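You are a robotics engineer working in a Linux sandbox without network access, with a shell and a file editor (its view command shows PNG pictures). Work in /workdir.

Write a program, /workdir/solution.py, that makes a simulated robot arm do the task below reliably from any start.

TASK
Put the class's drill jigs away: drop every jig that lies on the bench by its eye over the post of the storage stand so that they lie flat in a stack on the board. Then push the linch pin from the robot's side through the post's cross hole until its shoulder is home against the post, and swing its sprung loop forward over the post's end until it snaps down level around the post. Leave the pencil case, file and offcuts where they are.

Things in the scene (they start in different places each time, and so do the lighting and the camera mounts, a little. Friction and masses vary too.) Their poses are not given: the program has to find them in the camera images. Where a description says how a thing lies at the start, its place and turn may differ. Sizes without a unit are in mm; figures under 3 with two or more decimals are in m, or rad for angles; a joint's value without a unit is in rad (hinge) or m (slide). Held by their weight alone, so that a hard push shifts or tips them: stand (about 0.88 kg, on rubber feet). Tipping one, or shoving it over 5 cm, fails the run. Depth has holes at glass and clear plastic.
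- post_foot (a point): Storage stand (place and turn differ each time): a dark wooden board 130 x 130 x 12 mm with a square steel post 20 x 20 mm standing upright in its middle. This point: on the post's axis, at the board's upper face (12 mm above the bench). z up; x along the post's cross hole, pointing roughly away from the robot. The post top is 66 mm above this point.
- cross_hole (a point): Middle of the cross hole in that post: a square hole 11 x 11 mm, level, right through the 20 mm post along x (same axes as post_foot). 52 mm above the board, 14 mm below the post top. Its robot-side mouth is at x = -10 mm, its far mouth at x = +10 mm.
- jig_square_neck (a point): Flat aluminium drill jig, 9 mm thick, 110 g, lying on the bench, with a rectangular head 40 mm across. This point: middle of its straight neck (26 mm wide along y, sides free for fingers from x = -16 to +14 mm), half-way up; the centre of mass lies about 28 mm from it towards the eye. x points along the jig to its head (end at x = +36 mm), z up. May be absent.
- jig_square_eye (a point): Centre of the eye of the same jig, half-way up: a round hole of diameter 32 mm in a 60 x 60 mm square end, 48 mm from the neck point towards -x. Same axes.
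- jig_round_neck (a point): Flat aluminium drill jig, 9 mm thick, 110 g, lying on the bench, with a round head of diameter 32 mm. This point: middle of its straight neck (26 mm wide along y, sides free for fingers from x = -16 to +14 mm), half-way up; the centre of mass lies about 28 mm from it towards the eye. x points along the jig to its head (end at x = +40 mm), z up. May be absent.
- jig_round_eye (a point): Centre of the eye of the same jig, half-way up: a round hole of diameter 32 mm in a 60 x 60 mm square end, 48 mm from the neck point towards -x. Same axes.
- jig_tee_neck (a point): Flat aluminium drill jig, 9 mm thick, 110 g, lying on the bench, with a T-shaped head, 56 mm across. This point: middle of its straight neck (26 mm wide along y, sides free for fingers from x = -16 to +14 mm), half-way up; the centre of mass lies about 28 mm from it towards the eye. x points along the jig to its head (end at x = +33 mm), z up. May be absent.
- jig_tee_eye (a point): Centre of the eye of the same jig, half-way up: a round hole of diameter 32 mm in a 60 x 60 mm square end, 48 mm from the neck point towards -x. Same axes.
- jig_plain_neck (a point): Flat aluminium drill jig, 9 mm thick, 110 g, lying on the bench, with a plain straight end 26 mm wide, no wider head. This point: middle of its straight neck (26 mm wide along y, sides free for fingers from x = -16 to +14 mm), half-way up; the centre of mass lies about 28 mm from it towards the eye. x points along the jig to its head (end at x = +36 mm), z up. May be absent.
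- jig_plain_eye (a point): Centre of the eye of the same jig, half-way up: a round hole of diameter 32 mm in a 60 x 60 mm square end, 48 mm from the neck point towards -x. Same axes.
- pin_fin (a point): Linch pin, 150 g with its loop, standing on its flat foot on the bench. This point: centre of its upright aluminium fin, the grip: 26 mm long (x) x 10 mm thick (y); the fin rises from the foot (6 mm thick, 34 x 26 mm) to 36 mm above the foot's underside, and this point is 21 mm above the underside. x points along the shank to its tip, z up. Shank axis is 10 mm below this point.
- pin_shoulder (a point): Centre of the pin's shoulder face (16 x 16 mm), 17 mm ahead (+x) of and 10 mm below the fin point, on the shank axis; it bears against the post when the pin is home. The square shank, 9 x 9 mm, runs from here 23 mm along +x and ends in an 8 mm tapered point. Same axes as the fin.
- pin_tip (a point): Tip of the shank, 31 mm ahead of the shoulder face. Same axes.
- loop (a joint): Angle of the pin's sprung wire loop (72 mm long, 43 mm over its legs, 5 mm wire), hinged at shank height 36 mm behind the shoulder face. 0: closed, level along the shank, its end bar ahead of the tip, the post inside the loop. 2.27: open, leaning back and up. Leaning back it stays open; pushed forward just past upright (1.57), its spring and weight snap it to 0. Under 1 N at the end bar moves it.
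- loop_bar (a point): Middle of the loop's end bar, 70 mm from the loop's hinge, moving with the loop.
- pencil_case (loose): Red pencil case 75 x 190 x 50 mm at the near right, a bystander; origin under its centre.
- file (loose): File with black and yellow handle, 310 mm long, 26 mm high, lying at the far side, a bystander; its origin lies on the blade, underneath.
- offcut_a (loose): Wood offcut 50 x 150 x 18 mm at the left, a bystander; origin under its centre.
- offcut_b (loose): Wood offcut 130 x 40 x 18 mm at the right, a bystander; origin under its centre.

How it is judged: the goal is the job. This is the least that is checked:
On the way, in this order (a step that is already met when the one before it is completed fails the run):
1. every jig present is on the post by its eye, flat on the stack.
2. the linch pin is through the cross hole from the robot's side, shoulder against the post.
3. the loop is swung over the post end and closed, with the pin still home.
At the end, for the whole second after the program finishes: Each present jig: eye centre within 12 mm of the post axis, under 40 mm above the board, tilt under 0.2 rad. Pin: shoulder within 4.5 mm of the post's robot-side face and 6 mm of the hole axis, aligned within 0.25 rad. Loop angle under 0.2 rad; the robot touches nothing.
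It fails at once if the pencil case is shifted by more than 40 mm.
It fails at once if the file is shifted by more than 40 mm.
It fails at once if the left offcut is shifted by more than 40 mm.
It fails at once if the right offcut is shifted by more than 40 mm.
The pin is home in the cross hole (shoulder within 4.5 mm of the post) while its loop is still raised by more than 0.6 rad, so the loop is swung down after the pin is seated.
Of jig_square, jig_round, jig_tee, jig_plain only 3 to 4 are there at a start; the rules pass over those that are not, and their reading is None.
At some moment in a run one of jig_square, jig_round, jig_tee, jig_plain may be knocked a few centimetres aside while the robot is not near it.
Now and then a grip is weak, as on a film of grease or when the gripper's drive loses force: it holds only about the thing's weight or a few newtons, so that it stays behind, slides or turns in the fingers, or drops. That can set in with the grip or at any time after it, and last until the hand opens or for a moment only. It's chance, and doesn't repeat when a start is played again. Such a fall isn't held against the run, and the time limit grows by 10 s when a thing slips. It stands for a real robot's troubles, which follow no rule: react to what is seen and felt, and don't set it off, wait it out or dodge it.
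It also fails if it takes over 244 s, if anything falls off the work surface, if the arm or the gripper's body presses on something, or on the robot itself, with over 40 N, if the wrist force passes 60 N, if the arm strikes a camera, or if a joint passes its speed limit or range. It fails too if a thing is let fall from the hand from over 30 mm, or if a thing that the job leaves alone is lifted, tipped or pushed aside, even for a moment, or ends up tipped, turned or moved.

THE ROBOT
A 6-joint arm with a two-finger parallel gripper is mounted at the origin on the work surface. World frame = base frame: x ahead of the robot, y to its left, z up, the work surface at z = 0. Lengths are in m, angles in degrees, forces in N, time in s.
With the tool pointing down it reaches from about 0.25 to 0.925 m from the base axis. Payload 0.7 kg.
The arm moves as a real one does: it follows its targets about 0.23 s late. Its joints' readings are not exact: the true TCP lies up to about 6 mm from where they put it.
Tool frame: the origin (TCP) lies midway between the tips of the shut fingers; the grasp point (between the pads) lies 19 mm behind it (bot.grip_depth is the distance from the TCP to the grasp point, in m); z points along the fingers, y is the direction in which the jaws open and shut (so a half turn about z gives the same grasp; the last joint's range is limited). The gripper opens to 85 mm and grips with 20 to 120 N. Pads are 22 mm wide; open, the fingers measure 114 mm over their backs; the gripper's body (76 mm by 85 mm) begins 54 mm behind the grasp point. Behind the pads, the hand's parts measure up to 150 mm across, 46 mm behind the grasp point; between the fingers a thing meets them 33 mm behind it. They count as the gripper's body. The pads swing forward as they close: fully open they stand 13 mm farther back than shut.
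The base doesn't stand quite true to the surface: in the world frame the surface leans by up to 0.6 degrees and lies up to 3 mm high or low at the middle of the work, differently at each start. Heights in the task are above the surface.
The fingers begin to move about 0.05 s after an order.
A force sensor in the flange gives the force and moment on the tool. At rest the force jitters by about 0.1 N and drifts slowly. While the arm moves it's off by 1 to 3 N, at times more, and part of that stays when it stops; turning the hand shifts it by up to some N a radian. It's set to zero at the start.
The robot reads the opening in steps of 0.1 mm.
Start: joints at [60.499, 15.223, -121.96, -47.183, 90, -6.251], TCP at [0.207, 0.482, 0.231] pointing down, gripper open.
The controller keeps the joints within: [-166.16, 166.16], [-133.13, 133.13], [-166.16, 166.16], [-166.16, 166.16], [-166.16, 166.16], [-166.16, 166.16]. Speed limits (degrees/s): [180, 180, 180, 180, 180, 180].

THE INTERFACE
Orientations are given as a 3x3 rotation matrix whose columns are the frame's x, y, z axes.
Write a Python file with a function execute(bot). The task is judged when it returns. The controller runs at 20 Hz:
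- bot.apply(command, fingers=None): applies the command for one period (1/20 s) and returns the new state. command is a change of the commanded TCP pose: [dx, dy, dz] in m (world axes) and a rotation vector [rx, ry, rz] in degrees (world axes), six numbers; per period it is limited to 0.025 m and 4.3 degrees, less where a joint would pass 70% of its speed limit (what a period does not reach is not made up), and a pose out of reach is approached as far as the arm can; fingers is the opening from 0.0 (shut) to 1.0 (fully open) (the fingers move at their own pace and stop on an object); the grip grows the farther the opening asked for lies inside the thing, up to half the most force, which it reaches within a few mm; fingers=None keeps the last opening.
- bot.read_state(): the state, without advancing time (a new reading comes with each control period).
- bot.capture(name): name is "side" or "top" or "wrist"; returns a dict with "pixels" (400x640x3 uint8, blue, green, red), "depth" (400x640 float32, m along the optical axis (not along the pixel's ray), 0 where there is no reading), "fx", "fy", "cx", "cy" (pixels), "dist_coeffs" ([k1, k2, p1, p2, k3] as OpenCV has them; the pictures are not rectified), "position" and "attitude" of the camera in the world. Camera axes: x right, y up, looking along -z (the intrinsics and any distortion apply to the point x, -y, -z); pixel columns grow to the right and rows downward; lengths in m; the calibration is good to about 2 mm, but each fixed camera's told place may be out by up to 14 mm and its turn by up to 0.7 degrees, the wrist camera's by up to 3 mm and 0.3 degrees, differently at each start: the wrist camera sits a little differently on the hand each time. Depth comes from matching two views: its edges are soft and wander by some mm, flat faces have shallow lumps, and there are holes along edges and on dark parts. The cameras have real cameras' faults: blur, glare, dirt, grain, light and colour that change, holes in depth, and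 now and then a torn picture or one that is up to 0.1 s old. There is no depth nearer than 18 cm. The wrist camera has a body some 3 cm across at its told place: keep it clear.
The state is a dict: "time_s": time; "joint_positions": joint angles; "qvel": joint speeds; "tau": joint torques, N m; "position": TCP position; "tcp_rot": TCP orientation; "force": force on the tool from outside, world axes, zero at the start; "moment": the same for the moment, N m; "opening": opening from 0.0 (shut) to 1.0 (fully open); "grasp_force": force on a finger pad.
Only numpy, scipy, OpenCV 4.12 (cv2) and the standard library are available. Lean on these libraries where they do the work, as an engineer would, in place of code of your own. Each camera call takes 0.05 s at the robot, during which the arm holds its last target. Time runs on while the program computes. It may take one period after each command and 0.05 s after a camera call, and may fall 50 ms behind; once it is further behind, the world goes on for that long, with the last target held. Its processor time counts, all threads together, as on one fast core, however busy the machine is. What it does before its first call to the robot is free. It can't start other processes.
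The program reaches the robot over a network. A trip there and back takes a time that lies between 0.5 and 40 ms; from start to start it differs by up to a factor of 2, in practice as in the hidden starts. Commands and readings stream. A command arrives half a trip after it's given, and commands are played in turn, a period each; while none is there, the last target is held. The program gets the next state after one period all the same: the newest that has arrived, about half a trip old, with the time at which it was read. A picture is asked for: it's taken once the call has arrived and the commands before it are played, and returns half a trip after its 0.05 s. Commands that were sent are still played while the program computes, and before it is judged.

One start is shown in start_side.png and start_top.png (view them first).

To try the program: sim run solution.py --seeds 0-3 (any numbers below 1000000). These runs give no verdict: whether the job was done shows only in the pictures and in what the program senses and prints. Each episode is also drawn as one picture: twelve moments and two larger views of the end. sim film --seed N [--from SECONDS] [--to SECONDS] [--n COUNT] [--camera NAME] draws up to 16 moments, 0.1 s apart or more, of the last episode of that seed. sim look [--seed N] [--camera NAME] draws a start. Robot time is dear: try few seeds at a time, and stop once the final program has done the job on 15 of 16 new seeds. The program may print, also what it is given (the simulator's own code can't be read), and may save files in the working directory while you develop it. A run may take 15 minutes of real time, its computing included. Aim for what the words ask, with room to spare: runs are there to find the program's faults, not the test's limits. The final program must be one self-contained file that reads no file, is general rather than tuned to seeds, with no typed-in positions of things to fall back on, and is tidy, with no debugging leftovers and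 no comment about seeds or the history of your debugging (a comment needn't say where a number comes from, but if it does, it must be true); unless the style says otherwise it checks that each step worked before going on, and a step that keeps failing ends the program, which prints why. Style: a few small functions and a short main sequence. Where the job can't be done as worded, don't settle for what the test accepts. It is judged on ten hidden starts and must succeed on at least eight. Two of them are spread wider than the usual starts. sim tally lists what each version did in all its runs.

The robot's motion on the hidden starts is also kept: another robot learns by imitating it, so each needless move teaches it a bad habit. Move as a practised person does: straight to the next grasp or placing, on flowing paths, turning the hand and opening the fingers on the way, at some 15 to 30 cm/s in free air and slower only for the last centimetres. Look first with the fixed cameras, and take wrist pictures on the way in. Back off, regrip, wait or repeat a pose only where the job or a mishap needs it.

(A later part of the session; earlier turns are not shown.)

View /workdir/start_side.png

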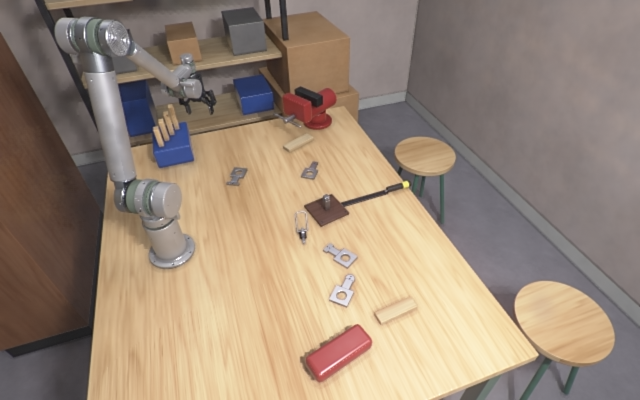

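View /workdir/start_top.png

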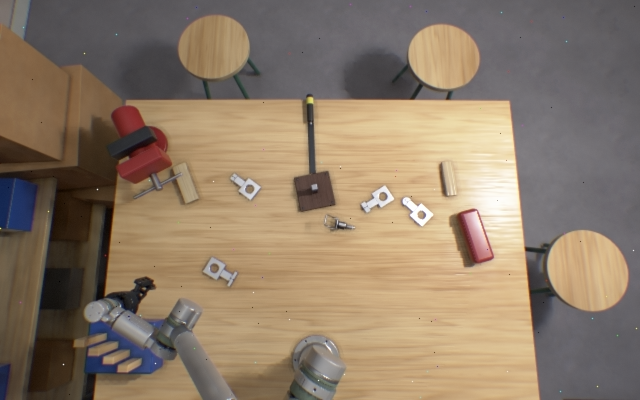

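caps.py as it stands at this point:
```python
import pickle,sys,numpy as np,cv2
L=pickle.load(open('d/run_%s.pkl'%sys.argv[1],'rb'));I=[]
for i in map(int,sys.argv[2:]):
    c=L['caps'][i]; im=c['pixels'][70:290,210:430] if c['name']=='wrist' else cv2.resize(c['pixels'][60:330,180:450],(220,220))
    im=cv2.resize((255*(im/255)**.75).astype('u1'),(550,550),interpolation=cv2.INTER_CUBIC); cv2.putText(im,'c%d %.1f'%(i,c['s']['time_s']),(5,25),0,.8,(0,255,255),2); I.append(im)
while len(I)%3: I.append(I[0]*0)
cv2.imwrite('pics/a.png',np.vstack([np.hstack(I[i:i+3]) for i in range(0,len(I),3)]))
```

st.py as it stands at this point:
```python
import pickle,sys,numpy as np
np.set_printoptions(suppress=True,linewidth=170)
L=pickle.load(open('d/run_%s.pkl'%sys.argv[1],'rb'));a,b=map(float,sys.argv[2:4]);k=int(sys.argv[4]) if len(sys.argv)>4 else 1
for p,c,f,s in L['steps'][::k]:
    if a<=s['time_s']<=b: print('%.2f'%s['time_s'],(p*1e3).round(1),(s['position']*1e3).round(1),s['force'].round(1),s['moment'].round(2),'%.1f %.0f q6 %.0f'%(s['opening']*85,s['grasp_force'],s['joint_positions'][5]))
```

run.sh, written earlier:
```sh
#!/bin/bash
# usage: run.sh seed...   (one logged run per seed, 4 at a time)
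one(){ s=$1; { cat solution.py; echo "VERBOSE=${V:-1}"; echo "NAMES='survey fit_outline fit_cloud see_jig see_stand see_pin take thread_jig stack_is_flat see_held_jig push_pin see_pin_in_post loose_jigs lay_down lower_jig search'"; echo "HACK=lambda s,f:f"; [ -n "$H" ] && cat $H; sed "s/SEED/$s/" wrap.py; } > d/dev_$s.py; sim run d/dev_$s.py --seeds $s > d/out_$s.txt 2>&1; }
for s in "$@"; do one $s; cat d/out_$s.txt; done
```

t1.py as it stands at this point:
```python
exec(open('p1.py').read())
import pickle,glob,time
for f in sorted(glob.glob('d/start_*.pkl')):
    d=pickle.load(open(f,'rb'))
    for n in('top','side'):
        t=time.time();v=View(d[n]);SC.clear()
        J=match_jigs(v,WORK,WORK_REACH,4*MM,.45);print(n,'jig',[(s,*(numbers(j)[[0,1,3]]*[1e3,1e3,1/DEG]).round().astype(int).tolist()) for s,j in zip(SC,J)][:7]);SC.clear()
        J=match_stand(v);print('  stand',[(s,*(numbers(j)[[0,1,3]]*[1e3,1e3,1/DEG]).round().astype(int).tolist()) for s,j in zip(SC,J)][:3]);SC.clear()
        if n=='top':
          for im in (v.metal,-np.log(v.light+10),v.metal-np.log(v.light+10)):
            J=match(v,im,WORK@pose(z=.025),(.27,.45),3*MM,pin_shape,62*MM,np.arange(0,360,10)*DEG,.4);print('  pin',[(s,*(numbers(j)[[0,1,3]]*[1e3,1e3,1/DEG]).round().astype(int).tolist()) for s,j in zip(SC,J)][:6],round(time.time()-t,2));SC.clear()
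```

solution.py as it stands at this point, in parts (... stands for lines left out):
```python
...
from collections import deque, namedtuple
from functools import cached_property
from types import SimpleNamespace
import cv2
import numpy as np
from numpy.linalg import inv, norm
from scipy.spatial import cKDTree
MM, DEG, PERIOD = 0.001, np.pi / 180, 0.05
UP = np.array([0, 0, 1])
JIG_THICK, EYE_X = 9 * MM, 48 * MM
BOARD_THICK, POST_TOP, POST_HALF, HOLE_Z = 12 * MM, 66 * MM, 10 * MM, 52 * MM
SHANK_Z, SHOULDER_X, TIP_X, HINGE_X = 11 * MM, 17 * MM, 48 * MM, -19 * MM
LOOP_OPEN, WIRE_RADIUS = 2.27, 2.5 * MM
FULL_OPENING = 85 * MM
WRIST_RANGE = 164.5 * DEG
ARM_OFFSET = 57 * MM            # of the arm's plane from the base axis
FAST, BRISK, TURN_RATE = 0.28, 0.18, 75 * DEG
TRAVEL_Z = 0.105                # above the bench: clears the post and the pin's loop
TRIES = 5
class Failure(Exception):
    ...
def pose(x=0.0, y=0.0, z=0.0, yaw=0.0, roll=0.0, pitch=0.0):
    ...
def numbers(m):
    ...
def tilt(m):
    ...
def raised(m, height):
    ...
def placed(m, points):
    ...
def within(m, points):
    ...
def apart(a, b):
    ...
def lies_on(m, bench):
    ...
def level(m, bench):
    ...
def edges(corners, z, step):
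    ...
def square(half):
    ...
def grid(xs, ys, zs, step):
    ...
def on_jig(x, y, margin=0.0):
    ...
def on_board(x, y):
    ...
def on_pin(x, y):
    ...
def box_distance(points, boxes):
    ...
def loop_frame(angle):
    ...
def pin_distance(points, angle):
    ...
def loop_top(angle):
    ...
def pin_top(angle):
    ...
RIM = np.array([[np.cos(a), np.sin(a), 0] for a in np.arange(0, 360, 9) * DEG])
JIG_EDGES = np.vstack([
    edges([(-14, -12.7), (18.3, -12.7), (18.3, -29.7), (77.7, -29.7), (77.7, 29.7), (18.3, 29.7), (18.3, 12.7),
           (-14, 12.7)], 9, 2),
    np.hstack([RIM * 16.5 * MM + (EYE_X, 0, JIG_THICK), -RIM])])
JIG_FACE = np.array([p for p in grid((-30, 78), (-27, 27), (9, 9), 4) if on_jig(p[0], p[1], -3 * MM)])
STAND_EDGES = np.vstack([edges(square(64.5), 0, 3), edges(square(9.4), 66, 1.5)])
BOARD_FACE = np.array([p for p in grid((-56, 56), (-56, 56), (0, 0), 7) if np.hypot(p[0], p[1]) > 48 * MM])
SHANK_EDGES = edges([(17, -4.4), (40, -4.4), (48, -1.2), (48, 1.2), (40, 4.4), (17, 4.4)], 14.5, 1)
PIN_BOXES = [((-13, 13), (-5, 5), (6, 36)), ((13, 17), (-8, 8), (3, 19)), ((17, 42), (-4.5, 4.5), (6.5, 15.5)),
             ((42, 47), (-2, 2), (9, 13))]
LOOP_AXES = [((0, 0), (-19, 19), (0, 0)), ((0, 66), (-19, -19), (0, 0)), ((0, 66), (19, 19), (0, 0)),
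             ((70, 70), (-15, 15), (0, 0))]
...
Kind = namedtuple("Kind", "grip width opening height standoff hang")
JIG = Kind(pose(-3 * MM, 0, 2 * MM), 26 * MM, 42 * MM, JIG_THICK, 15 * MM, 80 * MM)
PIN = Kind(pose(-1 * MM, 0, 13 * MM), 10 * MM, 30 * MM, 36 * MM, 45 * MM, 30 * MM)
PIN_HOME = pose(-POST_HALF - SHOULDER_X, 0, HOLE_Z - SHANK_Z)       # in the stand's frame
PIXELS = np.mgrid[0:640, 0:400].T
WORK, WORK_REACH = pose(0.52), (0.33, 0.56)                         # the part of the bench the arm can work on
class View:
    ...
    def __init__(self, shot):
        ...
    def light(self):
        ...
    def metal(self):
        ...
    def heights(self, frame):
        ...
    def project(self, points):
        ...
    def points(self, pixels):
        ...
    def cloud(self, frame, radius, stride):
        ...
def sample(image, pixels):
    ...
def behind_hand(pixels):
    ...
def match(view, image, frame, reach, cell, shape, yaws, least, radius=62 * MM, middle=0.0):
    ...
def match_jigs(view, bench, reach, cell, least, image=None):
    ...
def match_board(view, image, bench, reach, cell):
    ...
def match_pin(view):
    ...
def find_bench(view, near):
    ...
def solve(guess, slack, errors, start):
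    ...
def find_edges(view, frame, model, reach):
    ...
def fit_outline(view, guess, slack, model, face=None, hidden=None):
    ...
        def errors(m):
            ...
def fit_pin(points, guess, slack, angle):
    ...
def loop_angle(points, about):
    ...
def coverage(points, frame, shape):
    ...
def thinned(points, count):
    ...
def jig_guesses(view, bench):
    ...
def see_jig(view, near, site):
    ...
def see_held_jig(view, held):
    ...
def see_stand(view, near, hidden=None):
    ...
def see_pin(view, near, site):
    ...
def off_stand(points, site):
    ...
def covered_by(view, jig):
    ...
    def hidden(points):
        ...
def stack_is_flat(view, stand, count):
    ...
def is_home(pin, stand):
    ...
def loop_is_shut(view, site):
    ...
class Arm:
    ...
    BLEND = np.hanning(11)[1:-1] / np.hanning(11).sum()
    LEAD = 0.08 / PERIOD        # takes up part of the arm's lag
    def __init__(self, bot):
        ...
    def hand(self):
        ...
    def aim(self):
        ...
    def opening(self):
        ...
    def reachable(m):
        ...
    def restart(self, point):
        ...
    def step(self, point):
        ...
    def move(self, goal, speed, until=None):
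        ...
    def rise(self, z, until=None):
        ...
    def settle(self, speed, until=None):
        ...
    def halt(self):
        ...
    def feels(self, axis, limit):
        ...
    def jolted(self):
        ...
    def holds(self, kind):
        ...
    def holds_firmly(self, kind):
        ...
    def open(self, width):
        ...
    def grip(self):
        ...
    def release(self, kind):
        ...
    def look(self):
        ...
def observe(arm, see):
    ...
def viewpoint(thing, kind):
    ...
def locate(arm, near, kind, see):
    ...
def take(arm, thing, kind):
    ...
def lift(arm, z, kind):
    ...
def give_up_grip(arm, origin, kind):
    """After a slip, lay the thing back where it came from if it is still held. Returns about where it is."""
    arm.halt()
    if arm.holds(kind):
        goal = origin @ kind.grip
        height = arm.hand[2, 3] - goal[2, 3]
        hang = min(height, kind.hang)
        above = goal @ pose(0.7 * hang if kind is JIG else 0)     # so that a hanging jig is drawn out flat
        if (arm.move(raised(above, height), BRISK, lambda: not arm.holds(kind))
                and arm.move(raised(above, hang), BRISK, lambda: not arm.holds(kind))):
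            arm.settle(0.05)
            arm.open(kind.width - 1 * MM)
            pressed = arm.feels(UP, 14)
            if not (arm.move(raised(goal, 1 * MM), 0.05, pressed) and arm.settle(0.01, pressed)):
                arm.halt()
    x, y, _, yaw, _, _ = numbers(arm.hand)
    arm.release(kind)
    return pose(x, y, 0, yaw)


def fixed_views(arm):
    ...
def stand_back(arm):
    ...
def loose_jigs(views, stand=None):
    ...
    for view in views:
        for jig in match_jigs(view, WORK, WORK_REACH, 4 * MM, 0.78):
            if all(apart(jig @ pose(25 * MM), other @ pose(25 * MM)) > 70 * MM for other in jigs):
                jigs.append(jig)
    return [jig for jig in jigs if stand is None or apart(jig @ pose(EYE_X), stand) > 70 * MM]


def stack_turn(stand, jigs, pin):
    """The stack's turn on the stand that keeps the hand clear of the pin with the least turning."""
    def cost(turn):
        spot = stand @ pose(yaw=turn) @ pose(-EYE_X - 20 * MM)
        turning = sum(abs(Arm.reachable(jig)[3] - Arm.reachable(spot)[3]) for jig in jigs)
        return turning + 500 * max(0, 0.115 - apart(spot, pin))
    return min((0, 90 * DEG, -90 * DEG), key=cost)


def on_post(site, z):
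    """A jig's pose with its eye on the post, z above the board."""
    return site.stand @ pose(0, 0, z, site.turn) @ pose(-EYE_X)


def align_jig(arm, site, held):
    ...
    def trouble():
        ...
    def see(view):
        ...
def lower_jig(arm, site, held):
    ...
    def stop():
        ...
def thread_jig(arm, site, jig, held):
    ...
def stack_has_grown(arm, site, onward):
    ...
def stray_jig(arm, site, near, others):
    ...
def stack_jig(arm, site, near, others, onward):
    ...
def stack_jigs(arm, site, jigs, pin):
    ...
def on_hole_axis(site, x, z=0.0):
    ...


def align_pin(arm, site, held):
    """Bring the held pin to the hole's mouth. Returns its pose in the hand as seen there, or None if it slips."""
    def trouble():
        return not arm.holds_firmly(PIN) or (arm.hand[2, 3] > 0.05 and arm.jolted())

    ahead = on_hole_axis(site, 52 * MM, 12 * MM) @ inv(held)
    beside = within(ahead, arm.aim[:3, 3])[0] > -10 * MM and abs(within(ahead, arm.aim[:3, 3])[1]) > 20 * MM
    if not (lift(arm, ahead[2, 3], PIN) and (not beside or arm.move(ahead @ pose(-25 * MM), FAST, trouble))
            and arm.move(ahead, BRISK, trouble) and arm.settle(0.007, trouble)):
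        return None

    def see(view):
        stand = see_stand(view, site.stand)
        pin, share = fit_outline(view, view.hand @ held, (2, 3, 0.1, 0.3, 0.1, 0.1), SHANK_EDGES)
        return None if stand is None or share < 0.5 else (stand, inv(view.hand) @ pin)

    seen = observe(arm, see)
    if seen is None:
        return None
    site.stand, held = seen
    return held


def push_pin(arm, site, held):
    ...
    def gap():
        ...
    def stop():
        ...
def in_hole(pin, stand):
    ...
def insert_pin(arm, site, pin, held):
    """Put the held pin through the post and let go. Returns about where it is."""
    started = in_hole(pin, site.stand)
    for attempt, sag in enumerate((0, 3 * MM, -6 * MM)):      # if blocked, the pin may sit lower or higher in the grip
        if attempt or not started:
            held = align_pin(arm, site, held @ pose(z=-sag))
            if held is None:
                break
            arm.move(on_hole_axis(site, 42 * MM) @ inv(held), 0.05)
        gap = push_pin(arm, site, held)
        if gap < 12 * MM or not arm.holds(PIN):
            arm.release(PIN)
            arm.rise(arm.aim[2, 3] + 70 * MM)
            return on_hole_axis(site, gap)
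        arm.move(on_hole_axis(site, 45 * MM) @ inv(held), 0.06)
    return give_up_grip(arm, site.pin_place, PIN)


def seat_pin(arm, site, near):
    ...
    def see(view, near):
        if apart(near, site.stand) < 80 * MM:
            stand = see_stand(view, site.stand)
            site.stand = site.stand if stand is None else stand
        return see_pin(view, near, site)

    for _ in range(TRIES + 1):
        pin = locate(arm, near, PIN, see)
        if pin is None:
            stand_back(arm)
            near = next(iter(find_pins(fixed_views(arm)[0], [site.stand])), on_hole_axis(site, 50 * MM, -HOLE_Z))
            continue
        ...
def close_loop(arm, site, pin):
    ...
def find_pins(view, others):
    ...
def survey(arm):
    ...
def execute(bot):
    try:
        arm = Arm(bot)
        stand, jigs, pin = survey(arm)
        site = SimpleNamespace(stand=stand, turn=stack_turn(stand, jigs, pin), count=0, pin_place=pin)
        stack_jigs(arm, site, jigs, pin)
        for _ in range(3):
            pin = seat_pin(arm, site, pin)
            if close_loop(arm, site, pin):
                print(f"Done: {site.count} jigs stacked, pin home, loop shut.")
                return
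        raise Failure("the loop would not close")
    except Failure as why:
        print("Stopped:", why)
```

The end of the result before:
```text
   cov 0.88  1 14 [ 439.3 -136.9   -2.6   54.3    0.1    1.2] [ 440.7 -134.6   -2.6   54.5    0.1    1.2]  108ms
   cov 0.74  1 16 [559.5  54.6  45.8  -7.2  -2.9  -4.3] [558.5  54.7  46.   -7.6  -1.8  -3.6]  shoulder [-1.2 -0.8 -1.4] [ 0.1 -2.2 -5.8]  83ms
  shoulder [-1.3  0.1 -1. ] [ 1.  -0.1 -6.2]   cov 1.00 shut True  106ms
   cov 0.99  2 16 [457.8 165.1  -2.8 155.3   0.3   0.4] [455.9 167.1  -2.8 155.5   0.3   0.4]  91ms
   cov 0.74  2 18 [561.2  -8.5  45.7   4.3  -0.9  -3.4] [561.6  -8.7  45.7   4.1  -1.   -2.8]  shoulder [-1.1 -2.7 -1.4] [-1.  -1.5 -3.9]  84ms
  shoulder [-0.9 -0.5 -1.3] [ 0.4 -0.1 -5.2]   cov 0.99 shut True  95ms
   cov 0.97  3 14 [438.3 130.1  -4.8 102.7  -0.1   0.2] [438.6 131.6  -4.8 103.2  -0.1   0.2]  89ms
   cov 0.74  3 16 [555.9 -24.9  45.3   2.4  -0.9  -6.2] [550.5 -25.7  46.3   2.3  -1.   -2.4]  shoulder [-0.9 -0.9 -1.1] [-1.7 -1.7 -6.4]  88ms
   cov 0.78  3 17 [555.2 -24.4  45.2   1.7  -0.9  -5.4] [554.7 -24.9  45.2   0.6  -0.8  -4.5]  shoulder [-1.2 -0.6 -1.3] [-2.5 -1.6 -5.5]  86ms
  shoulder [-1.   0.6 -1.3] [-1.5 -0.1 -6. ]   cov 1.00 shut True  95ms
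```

```bash
cd /workdir; { cat hack.py; echo "EVENTS=[('align_jig',22,25.85,4),('align_jig',40,25.85,3),('align_pin',30,14,6),('push_pin',8,14,12),('push_pin',24,14,12)]"; } > h1.py; H=h1.py V=0 ./run.sh 4 | cut -c1-160
```

```text
seed 4: ran (84.44 s, 2.69 s of it while the program computed)
  peaks (forces smoothed over 0.04 s; joint_speed as a share of its limit): {'wrist_N': 19.86, 'joint_speed': 0.48}
  printed:
      0.35 c2 survey ([572.0, -28.0, 12.0, -10.0, -0.0, 0.0], ([611.5, -170.3, 0.0, -60.0, -0.0, 0.0], [429.0, 412.0, 0.0, 180.0, -0.0, 0.0], [592.6, 228.5, 0.0
      2.47 c3 see_jig [428.0, 411.6, -3.4, -178.8, -0.6, 0.7] 28ms
      3.97 c3 take [3.8, 0.0, -3.4, 0.0, -0.0, 0.0] 29ms
       ** event align_jig 22 25.85 4 5.0167 [0.436 0.386 0.102]
      5.67 c3 give_up_grip [447.4, 338.6, 0.0, 161.9, -0.0, 0.0] 12ms
      5.67 c3 thread_jig [447.4, 338.6, 0.0, 161.9, -0.0, 0.0] 43ms
      8.83 c6 see_jig [485.5, 308.7, -3.7, -6.8, -0.4, 1.0] 25ms
     10.33 c6 take [2.4, 0.0, -3.3, 0.0, -0.0, 0.0] 36ms
       ** event align_jig 40 25.85 3 12.2833 [0.538 0.044 0.102]
     17.03 c6 give_up_grip [486.7, 309.6, 0.0, -6.8, -0.0, 0.0] 99ms
     17.03 c6 thread_jig [486.7, 309.6, 0.0, -6.8, -0.0, 0.0] 147ms
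     18.29 c7 see_jig [488.4, 311.2, -3.6, -6.6, -0.4, 1.0] 29ms
     19.79 c7 take [2.4, 0.0, -3.3, 0.0, -0.0, 0.0] 32ms
     22.66 c8 see_held_jig [562.7, -72.9, 96.6, 79.2, 0.9, 0.0] 69ms
     22.66 c8 see_stand [580.4, -32.0, 8.5, -6.4, -0.1, 1.1] 47ms
     24.86 c8 lower_jig True 35ms
     25.01 c8 thread_jig [575.0, -79.7, 8.7, 83.6, -0.1, 1.1] 245ms
     25.82 c9 stack_is_flat True 3ms
     27.33 c10 see_jig [611.1, 219.3, -4.5, 90.5, -0.5, 0.9] 45ms
     28.83 c10 take [2.2, 1.4, -3.3, 0.0, -0.0, 0.0] 34ms
     31.20 c11 see_held_jig [576.9, -77.1, 92.3, 83.0, 1.9, 1.4] 12ms
     31.20 c11 see_stand [580.7, -32.2, 8.6, -6.1, -0.1, 1.1] 29ms
     32.75 c11 lower_jig True 33ms
     32.90 c11 thread_jig [575.8, -79.9, 17.8, 83.9, -0.1, 1.1] 135ms
     33.72 c12 stack_is_flat True 4ms
     35.88 c13 see_jig [624.8, -171.9, -4.0, -58.2, 0.2, 1.0] 47ms
     37.38 c13 take [2.7, 1.7, -3.3, 0.0, -0.0, 0.0] 40ms
     40.80 c14 see_held_jig [577.4, -78.9, 91.5, 84.2, 1.8, 1.4] 18ms
     40.85 c14 see_stand [580.7, -32.0, 8.5, -6.0, -0.1, 1.1] 43ms
     42.30 c14 lower_jig True 30ms
     42.45 c14 thread_jig [576.0, -79.7, 26.7, 84.0, -0.1, 1.1] 185ms
     43.26 c15 stack_is_flat True 4ms
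     44.97 c16 see_jig [451.0, -430.6, -2.4, 35.9, 0.3, 0.9] 44ms
     46.47 c16 take [2.7, 1.8, -3.3, 0.0, -0.0, 0.0] 32ms
     49.08 c17 see_held_jig [576.9, -79.3, 92.9, 83.4, 1.7, 1.5] 20ms
     49.13 c17 see_stand [580.7, -32.1, 8.4, -6.1, -0.2, 1.1] 47ms
     50.48 c17 lower_jig True 27ms
     50.63 c17 thread_jig [576.1, -79.7, 35.6, 83.9, -0.2, 1.1] 165ms
     51.44 c18 stack_is_flat True 4ms
     52.36 c19 see_pin [454.6, -107.1, -2.2, 62.2, 0.0, 1.1] 69ms
     52.36 c19 is_home False 0ms
     54.21 c19 take [0.6, 1.7, -14.0, 0.0, -0.0, 0.0] 41ms
     56.46 c19 give_up_grip [455.6, -108.1, 0.0, 62.2, -0.0, 0.0] 25ms
     56.46 c19 insert_pin [455.6, -108.1, 0.0, 62.2, -0.0, 0.0] 49ms
     57.84 c20 see_pin [453.4, -105.0, -2.1, 62.9, -0.0, 1.1] 87ms
     57.84 c20 is_home False 0ms
     59.69 c20 take [0.6, 1.7, -13.9, 0.0, -0.0, 0.0] 39ms
       ** event align_pin 30 14 6 61.1417 [ 0.49  -0.047  0.079]
     61.84 c20 give_up_grip [495.4, -37.7, 0.0, 0.2, -0.0, 0.0] 14ms
     61.84 c20 insert_pin [495.4, -37.7, 0.0, 0.2, -0.0, 0.0] 50ms
     62.86 c21 see_pin [493.9, -34.4, 0.1, -23.4, -2.0, -4.8] 64ms
     62.86 c21 is_home False 0ms
     64.66 c21 take [0.8, 1.7, -13.8, 0.0, -0.0, 0.0] 39ms
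     65.97 c22 see_stand [584.1, -31.4, 7.5, -6.3, 0.0, 1.1] 51ms
       ** event push_pin 8 14 12 66.775 [ 0.516 -0.025  0.066]
     67.62 c22 push_pin 0.02 28ms
     68.22 c22 insert_pin [538.7, -26.3, 49.4, -6.3, 0.0, 1.1] 157ms
     68.99 c23 see_stand [583.5, -31.0, 8.0, -6.2, -0.0, 1.1] 34ms
     69.17 c23 see_pin None 212ms
     69.22 c24 see_stand [583.6, -31.0, 7.9, -6.2, -0.0, 1.1] 36ms
     69.42 c24 see_pin None 208ms
     69.47 c25 see_stand [583.6, -30.9, 7.8, -6.2, -0.0, 1.1] 34ms
     69.67 c25 see_pin None 229ms
     71.03 c25 stand_back None 30ms
     73.92 c28 see_pin None 272ms
     74.17 c29 see_pin None 314ms
     74.36 c30 see_pin None 264ms
     76.86 c30 stand_back None 54ms
     79.83 c33 see_pin None 355ms
     80.11 c34 see_pin None 355ms
     80.39 c35 see_pin None 371ms
     82.89 c35 stand_back None 63ms
    Stopped: the pin could not be found upright, or would not go home in the cross hole
seed 4 drawn, picture: /workdir/pics/film_15_4.png
1 run
```

```bash
cd /workdir; sim film --seed 4 --from 66.6 --to 69.0 --n 12 --camera wrist | sed 's/picture: //' | xargs -I{} cp {} pics/b.png; python3 caps.py 4 21 22 23 26 27 28; python3 st.py 4 12.1 17.1 3; python3 st.py 4 54.1 56.5 2
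```

View /workdir/pics/a.png

View /workdir/pics/b.png

```text
12.13 [542.7  21.  100. ] [532.4  84.1 102.2] [-0.1  1.9 -1.2] [ 0.03  0.05 -0.01] 23.8 62 q6 -41
12.28 [551.  -19.   99.3] [538.5  44.  102.4] [-0.6  1.3 -1.4] [-0.    0.07 -0.01] 23.8 62 q6 -54
12.43 [552.2 -22.1 100.3] [547.7   3.9 102.7] [-0.7  0.  -0.9] [0.06 0.04 0.01] 25.9 1 q6 -68
12.58 [544.7  23.3 102.8] [552.1 -18.5 102.5] [ 0.4 -1.2 -2. ] [-0.03 -0.05 -0.01] 22.7 60 q6 -75
12.73 [544.1  47.1 102.8] [549.9   4.3 102.1] [ 0.1  0.4 -1.7] [0.01 0.02 0.01] 22.5 59 q6 -72
12.88 [543.4  76.1 102.6] [547.9  30.5 102.7] [ 0.7  0.2 -1.1] [-0.02  0.01  0.01] 22.5 59 q6 -65
13.03 [542.8 102.8 102.6] [544.5  58.3 101.9] [ 0.4  0.7 -0.9] [ 0.  0. -0.] 22.5 59 q6 -56
13.18 [542.2 129.5 102.5] [543.   85.6 102.6] [ 0.4  0.9 -1.5] [0.01 0.02 0.  ] 22.5 59 q6 -46
13.33 [541.6 156.3 102.4] [543.2 112.5 104.6] [-1.5  1.8 -0.7] [0.04 0.01 0.  ] 22.5 59 q6 -36
13.48 [541.  183.  102.3] [542.7 139.3 104.8] [-0.7  1.7 -1.1] [ 0.04  0.03 -0.02] 22.5 59 q6 -27
13.63 [540.3 209.7 102.2] [542.2 166.  104.7] [-0.7  3.2 -1.4] [ 0.08  0.03 -0.03] 22.5 59 q6 -17
13.78 [539.7 236.5 102.1] [541.7 192.7 104.7] [-0.9  2.5 -1.1] [ 0.07  0.02 -0.02] 22.5 59 q6 -7
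13.93 [539.1 263.2 102. ] [541.2 219.4 104.6] [-0.6  3.  -1.3] [ 0.09  0.   -0.03] 22.5 59 q6 2
14.08 [538.5 289.5 101.5] [540.7 246.1 104.5] [ 0.9  4.5 -1.5] [ 0.1   0.01 -0.03] 22.5 59 q6 12
14.23 [538.1 304.5  91.2] [540.3 272.3 104.2] [-0.3  3.8 -0.6] [ 0.13  0.   -0.03] 22.5 59 q6 21
14.38 [538.2 303.5  76.6] [539.6 292.3  98.5] [0.3 4.9 0. ] [ 0.21 -0.03 -0.03] 22.5 59 q6 28
14.53 [538.2 302.4  76.5] [538.5 299.2  85.6] [ 0.5  4.2 -0.3] [ 0.16 -0.01 -0.04] 22.5 59 q6 30
14.68 [538.1 302.4  77.4] [538.1 300.8  78.7] [ 0.6  4.7 -1.3] [ 0.14 -0.   -0.04] 22.5 59 q6 31
14.83 [536.2 302.6  74.8] [538.5 302.   78.4] [ 0.5  4.2 -0.6] [ 0.14 -0.02 -0.04] 25.1 15 q6 31
14.98 [531.8 303.2  68.5] [538.9 303.3  77.8] [ 0.6  4.  -1. ] [ 0.13 -0.01 -0.04] 25.1 15 q6 31
15.13 [527.4 303.7  62.3] [536.5 304.3  73.7] [ 1.2  4.6 -1.3] [ 0.14 -0.02 -0.03] 25.1 15 q6 31
15.28 [523.1 304.2  56.3] [530.8 304.3  66.6] [0.4 4.1 0.9] [ 0.16  0.02 -0.03] 25.1 15 q6 31
15.43 [518.8 304.7  50.3] [526.4 304.8  60.8] [-0.   4.5  2.4] [ 0.21 -0.   -0.04] 25.1 14 q6 31
15.58 [514.5 305.2  44.3] [521.6 305.   54.3] [-0.1  4.6  1.7] [ 0.22  0.   -0.03] 25.1 14 q6 32
15.73 [510.2 305.8  38.3] [517.1 305.3  48. ] [0.3 4.3 1.1] [ 0.22 -0.02 -0.02] 25.1 14 q6 32
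15.88 [506.  306.3  32.2] [512.7 305.8  41.9] [0.6 4.1 1.5] [ 0.24 -0.08 -0.01] 25.1 14 q6 32
16.03 [501.7 306.8  26.2] [508.6 306.3  35.9] [0.9 4.3 0.9] [ 0.23 -0.19 -0.03] 25.1 14 q6 32
16.18 [497.4 307.3  20.2] [504.3 306.7  29.9] [0.2 4.9 0.9] [ 0.22 -0.21 -0.03] 25.1 15 q6 33
16.33 [493.1 307.8  14.2] [500.  307.3  24. ] [1.2 4.1 1.2] [ 0.18 -0.26 -0.05] 25.1 15 q6 33
16.48 [488.9 308.3   8.2] [495.8 307.8  18. ] [1.  4.4 2.2] [ 0.12 -0.3  -0.05] 25.1 16 q6 33
16.63 [484.7 308.8   2.3] [491.5 308.2  11.9] [1.7 4.3 1.4] [ 0.15 -0.3  -0.05] 25.1 16 q6 33
16.78 [482.3 309.1  -1.1] [487.2 308.7   6. ] [1.1 4.1 1.8] [ 0.12 -0.28 -0.03] 25.1 16 q6 33
16.93 [486.4 309.    4.6] [486.8 310.    4.5] [-1.3 -0.2 21.5] [-0.86  0.19 -0.14] 25.1 18 q6 34
17.08 [486.4 309.    5. ] [484.3 309.    2.3] [0.6 5.  0.6] [ 0.17 -0.01 -0.05] 41.8 0 q6 34
54.11 [ 455.8 -108.8   10.7] [ 456.3 -108.7   11.6] [ 0.8 -2.3  3.1] [-0.2  -0.03  0.  ] 10.6 0 q6 -82
54.21 [ 455.8 -108.8   10.7] [ 456.6 -108.8   11.7] [-0.2  0.4  0.9] [ 0.04  0.01 -0.01] 8.7 61 q6 -82
54.31 [ 455.8 -108.8   12.8] [ 456.5 -108.8   11.7] [-0.2  0.5 -1.3] [0.03 0.02 0.01] 9.4 28 q6 -82
54.41 [ 456.6 -108.8   11.7] [ 456.6 -108.8   11.7] [0.  0.1 0.4] [-0.02 -0.05  0.01] 9.9 5 q6 -82
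54.51 [ 456.6 -108.8   11.7] [ 455.6 -108.4   11.1] [0.2 0.4 0.2] [ 0.   -0.01 -0.  ] 14.5 0 q6 -82
54.61 [ 456.5 -108.8   11.7] [ 455.5 -108.4   11. ] [0.2 0.3 0.2] [ 0.02 -0.02  0.02] 28.9 0 q6 -82
54.71 [ 456.2 -108.8   11.3] [ 455.4 -108.4   11. ] [0.3 0.4 0.2] [ 0.02 -0.03  0.01] 25.3 0 q6 -82
54.81 [ 455.9 -108.8   10.8] [ 455.5 -108.4   11. ] [ 1.7 -0.2 -0.6] [-0.22 -0.5   0.01] 10.6 2 q6 -82
54.91 [ 455.7 -108.8   10.6] [ 455.8 -108.3   11.2] [-0.2  0.4 -1.2] [ 0.02 -0.02  0.  ] 8.9 60 q6 -82
55.01 [ 455.8 -108.8   12.8] [ 455.8 -108.3   11.2] [ 0.   0.6 -1.3] [ 0.03 -0.01 -0.01] 8.9 60 q6 -82
55.11 [ 455.8 -108.8   22. ] [ 455.8 -108.3   11.3] [-0.1  0.8 -2. ] [0.04 0.01 0.  ] 8.9 60 q6 -82
55.21 [ 455.8 -108.8   38.4] [ 456.8 -108.7   14.5] [ 0.1  0.5 -2.1] [ 0.02 -0.01  0.  ] 9.4 28 q6 -82
55.31 [ 456.6 -108.7   23.7] [ 457.  -108.8   22.6] [-0.2 -0.1 -2.5] [-0.01 -0.02  0.  ] 8.5 65 q6 -82
55.41 [ 456.3 -108.6   18.7] [ 459.  -109.5   33.4] [0.9 0.5 1.6] [-0.  -0.1 -0. ] 8.5 65 q6 -82
55.51 [ 455.1 -108.2   21.1] [ 458.8 -109.4   30.3] [-0.5  0.5 -1.3] [0.05 0.01 0.01] 8.5 65 q6 -82
55.61 [ 454.2 -107.9   23. ] [ 457.9 -109.1   25. ] [ 0.2  0.7 -1.3] [0.02 0.01 0.01] 8.5 65 q6 -82
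55.71 [ 454.1 -107.9   23. ] [ 456.8 -108.7   23.5] [ 0.4  0.2 -1.3] [ 0.02 -0.03  0.01] 8.5 65 q6 -82
55.81 [ 454.4 -108.    21.2] [ 455.5 -108.1   23.3] [ 0.3  0.5 -1.4] [0.02 0.   0.01] 9.1 39 q6 -82
55.91 [ 454.4 -108.    17.7] [ 455.2 -108.    23.4] [ 0.6  0.5 -0.6] [ 0.03 -0.02  0.01] 9.2 38 q6 -82
56.01 [ 454.4 -108.    13.4] [ 455.2 -108.    22.1] [ 0.1  0.2 -1.3] [-0.   -0.02  0.02] 9.2 38 q6 -82
56.11 [ 454.4 -108.    11.3] [ 454.9 -107.9   19. ] [ 0.6  0.6 -0.9] [ 0.02 -0.04  0.01] 9.2 38 q6 -82
56.21 [ 454.4 -108.    11.2] [ 454.3 -107.7   15.2] [ 0.5  0.4 -1.8] [ 0.03 -0.01  0.01] 9.2 38 q6 -82
56.31 [ 455.  -107.9   14.8] [ 455.6 -108.1   14.8] [-3.9  1.9 19.5] [-0.05  1.05 -0.08] 9.2 41 q6 -82
56.41 [ 455.  -107.9   14.8] [ 455.5 -108.    14.3] [0.3 0.2 0.3] [ 0.02 -0.01  0.  ] 13.8 0 q6 -82
```

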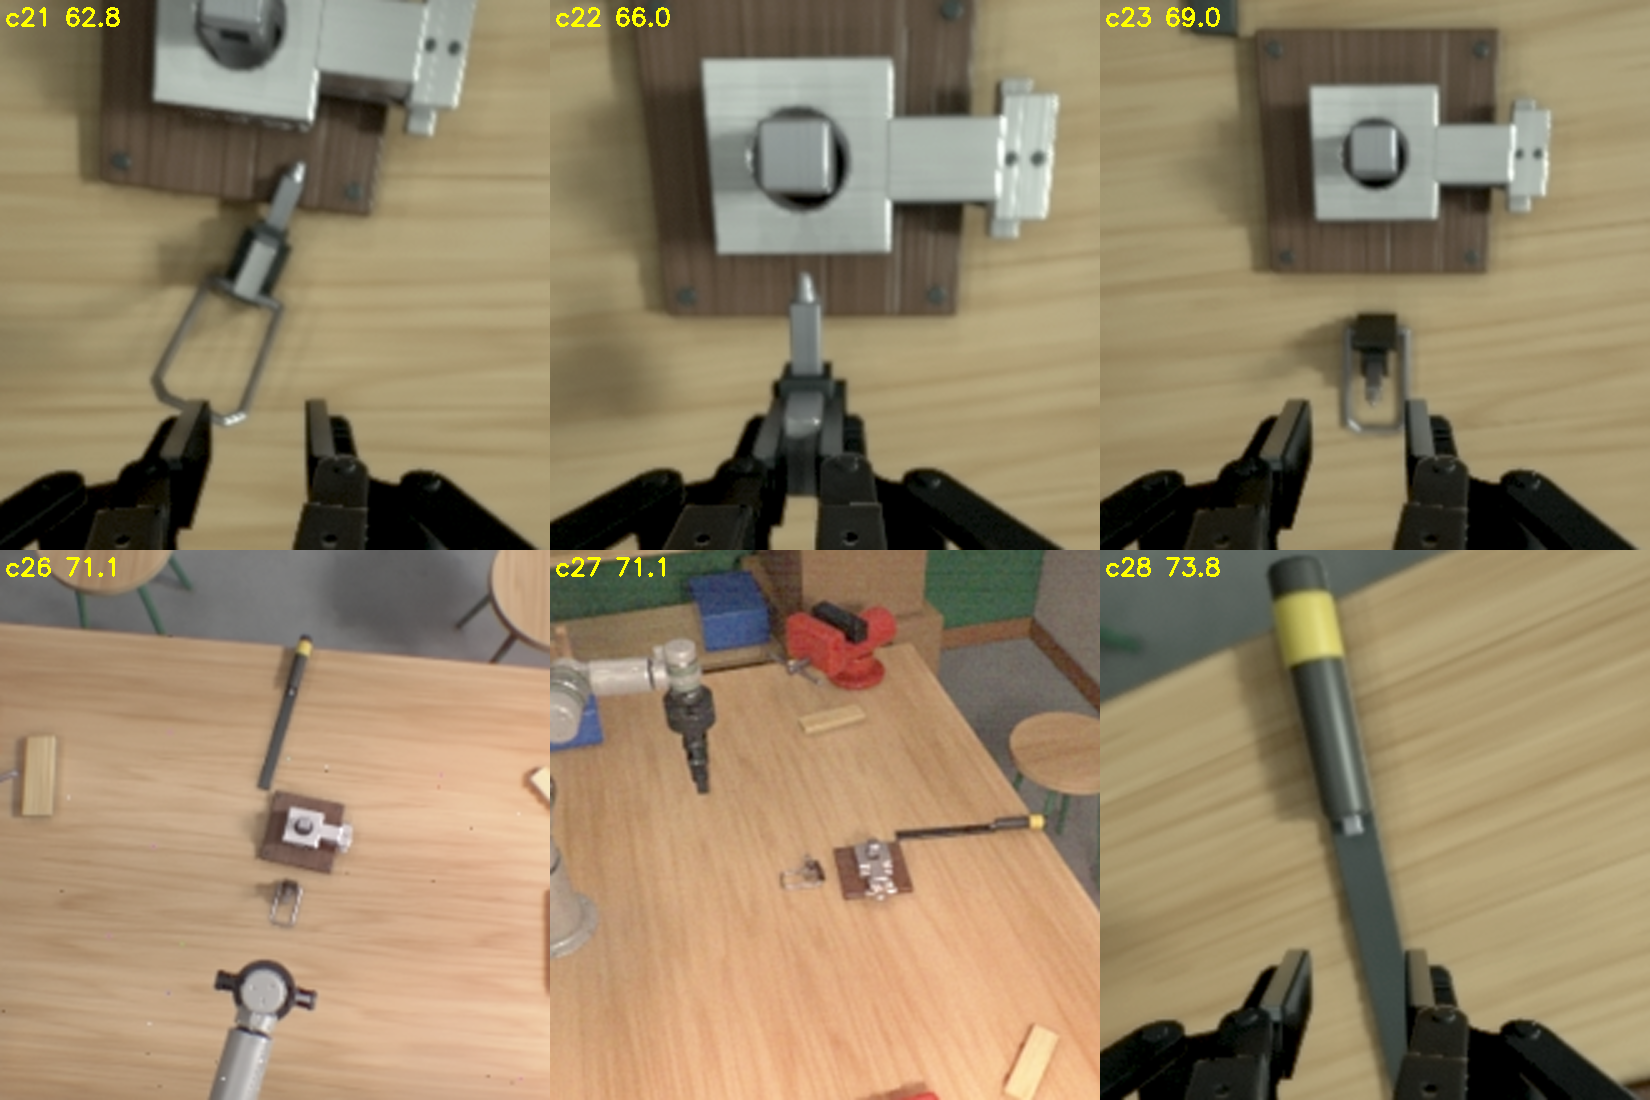

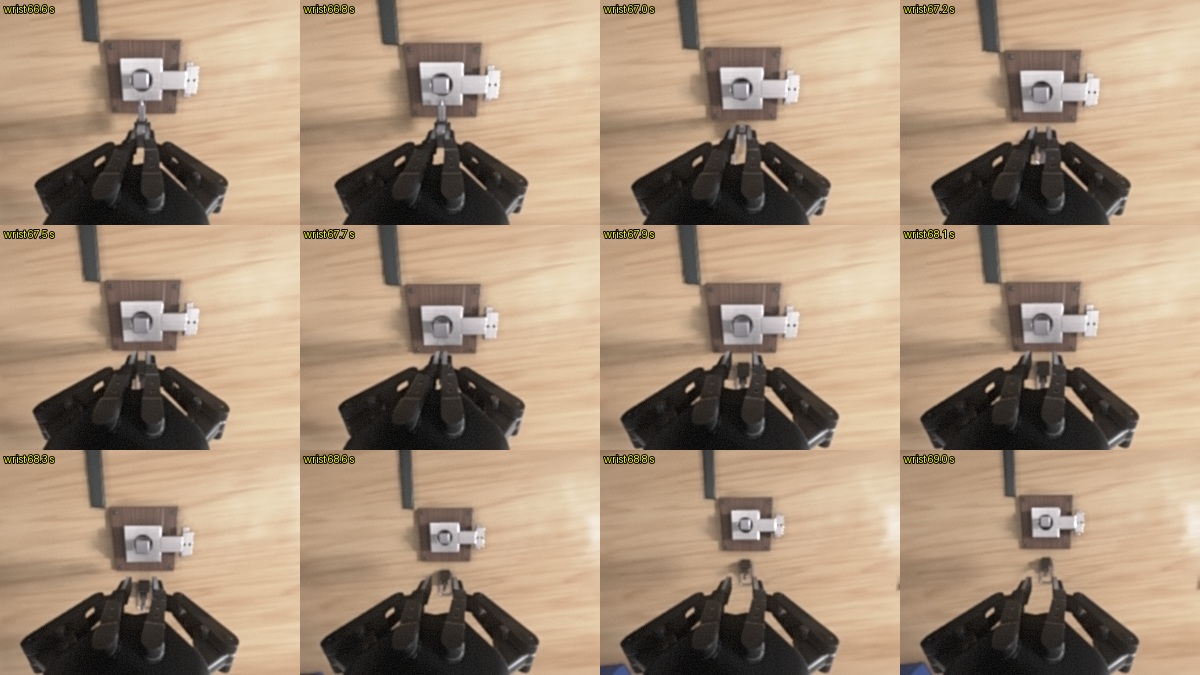

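```bash
cd /workdir; python3 - <<'E'
exec(open('ed.py').read())
cut("def stack_turn","def on_post",'''def stack_turn(stand, pin):
    """The stack's turn on the stand. Necks towards the robot lie under the pin's way in and would catch it
    if it slipped, so they go there unless the standing pin is in the way of the jig or the hand."""
    def clearance(turn):
        points = within(stand @ pose(yaw=turn) @ pose(-EYE_X), placed(pin, pin_top(LOOP_OPEN)))
        return box_distance(points, [((-42, 78), (-30, 30), (-20, 99)), ((-22, 22), (-65, 65), (20, 99))]).min()
    return 0.0 if clearance(0.0) > 12 * MM else max((90 * DEG, -90 * DEG), key=clearance)


''')
rep("stack_turn(stand, jigs, pin)","stack_turn(stand, pin)")
rep("pressed = arm.feels(UP, 14)","pressed = arm.feels(UP, 7)")
rep("on_hole_axis(site, 52 * MM, 12 * MM)","on_hole_axis(site, 46 * MM, 9 * MM)")
rep("on_hole_axis(site, 42 * MM) @ inv(held), 0.05)","on_hole_axis(site, 39 * MM) @ inv(held), 0.04)")
rep("arm.move(ahead @ pose(-25 * MM), FAST, trouble)","arm.move(ahead @ pose(-30 * MM), FAST, trouble)")
rep('''            near = next(iter(find_pins(fixed_views(arm)[0], [site.stand])), on_hole_axis(site, 50 * MM, -HOLE_Z))
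            continue''','''            strays = [m for m in find_pins(fixed_views(arm)[0], [site.stand]) if apart(m, near) < 0.15]
            if not strays:
                break
            near = strays[0]
            continue''')
save()
E
cat > t7.py <<'E'
exec(open('solution.py').read())
import pickle,glob
for f in sorted(glob.glob('d/start_*.pkl')):
    d=pickle.load(open(f,'rb'))
    class A:
        class bot: capture=lambda n:d[n]
    s,j,p=survey(A);print(stack_turn(s,p),end=' ')
P=[]
for sd in (0,1,2,3):
    L=pickle.load(open('d/run_%d.pkl'%sd,'rb'))
    for c in L['caps']:
        if c['name']=='wrist' and c['s']['position'][1]>.25: P.append(View(c).points(PIXELS.reshape(-1,2)))
P=np.vstack(P);P=P[(P[:,2]>.03)&(P[:,1]>.3)&(P[:,1]<.7)&(P[:,0]>0)&(P[:,0]<.9)]
H=np.zeros((45,20));np.maximum.at(H,((P[:,0]/.02).astype(int),((P[:,1]-.3)/.02).astype(int)),P[:,2])
print();print('    ',' '.join('%3d'%(300+20*j) for j in range(20)))
for i in range(45):
    if H[i].any(): print('%4d'%(i*20),' '.join('%3d'%(h*1e3) if h else '  .' for h in H[i]))
E
python3 t7.py
```

```text
0.0 0.0 0.0 0.0 0.0 0.0 
     300 320 340 360 380 400 420 440 460 480 500 520 540 560 580 600 620 640 660 680
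   0   .   .   .   .   .   .   .   .   .   .  94  97 180 181 188 187 184 128   . 107
  20   .   .   .   .   .   .   .   .   .   .  95  96  96  96 191 190 188  81 104 120
  40   .   .   .   .   .   .   .   .   .   .  94  96  96  96 189 190 185   . 168 129
  60   .   .   .   .   .   .   .   .   .   .  94  96  96  96  96  96 184 180 174 147
  80   .   .   .   .   .   .   .   .   .   .  93  96  97  95  95  95  95  96 170 165
 100   .   .   .   .   .   .   .   .   .   .  92  96  96  96  95  95  95  95  95  95
 120   .   .   .   .   .   .   .   .   .   .  91  93  93  93  94  92  93  92  92  92
 500   .   .   .   .   .   .   .   .   .   .   .   .   .   .   .   .   .  87  67   .
 520   .   .   .   .   .   .   .   .   .   .   .   .   .   . 112 112 108 102  90   .
 540   .   .   .   .   .   .   .   .   .   .   . 116 118 112 112 112  98   .   .   .
 560   .   .   .   .   .   .   .   .   .   . 107 118 118 112 103  99   .  82  31   .
 580   .   .   .   .   .   .   .   .   . 111 112 114 118 111 115 115 112  97  93   .
 600   .   .   .   .   .   .   .   . 111 111 110  96 114   .   .   .   .  73  61   .
 620   .   .   .   .   .   .   . 101  98  97  87  94  99   .   .   .   .   .   .   .
 640   .   .   .   .   .   .   .  87  82  78  70  84  78  35   .   .   .   .   .   .
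 660   .   .   .   .   .   .   .   .   .   .   .  46   .   .   .   .   .   .   .   .
 680   .   .   .   .   .   .   .   .  53  52  32  32  33   .   .   .   .   .   .   .
 700   .   .   .   .   .   .   .   .  42  31   .   .   .   .   .  39  32   .   .   .
 720   .   .   .   .   .   .   .   .   .   .   .   .   .   .   .  45  32   .   .   .
 740   .   .   .   .   .   .   .   .   .   .   .   .   .   .  36  41   .   .   .   .
 760   .   .   .   .   .   .   .   .   .   .   .   .   .   .   .  35   .   .   .   .
```

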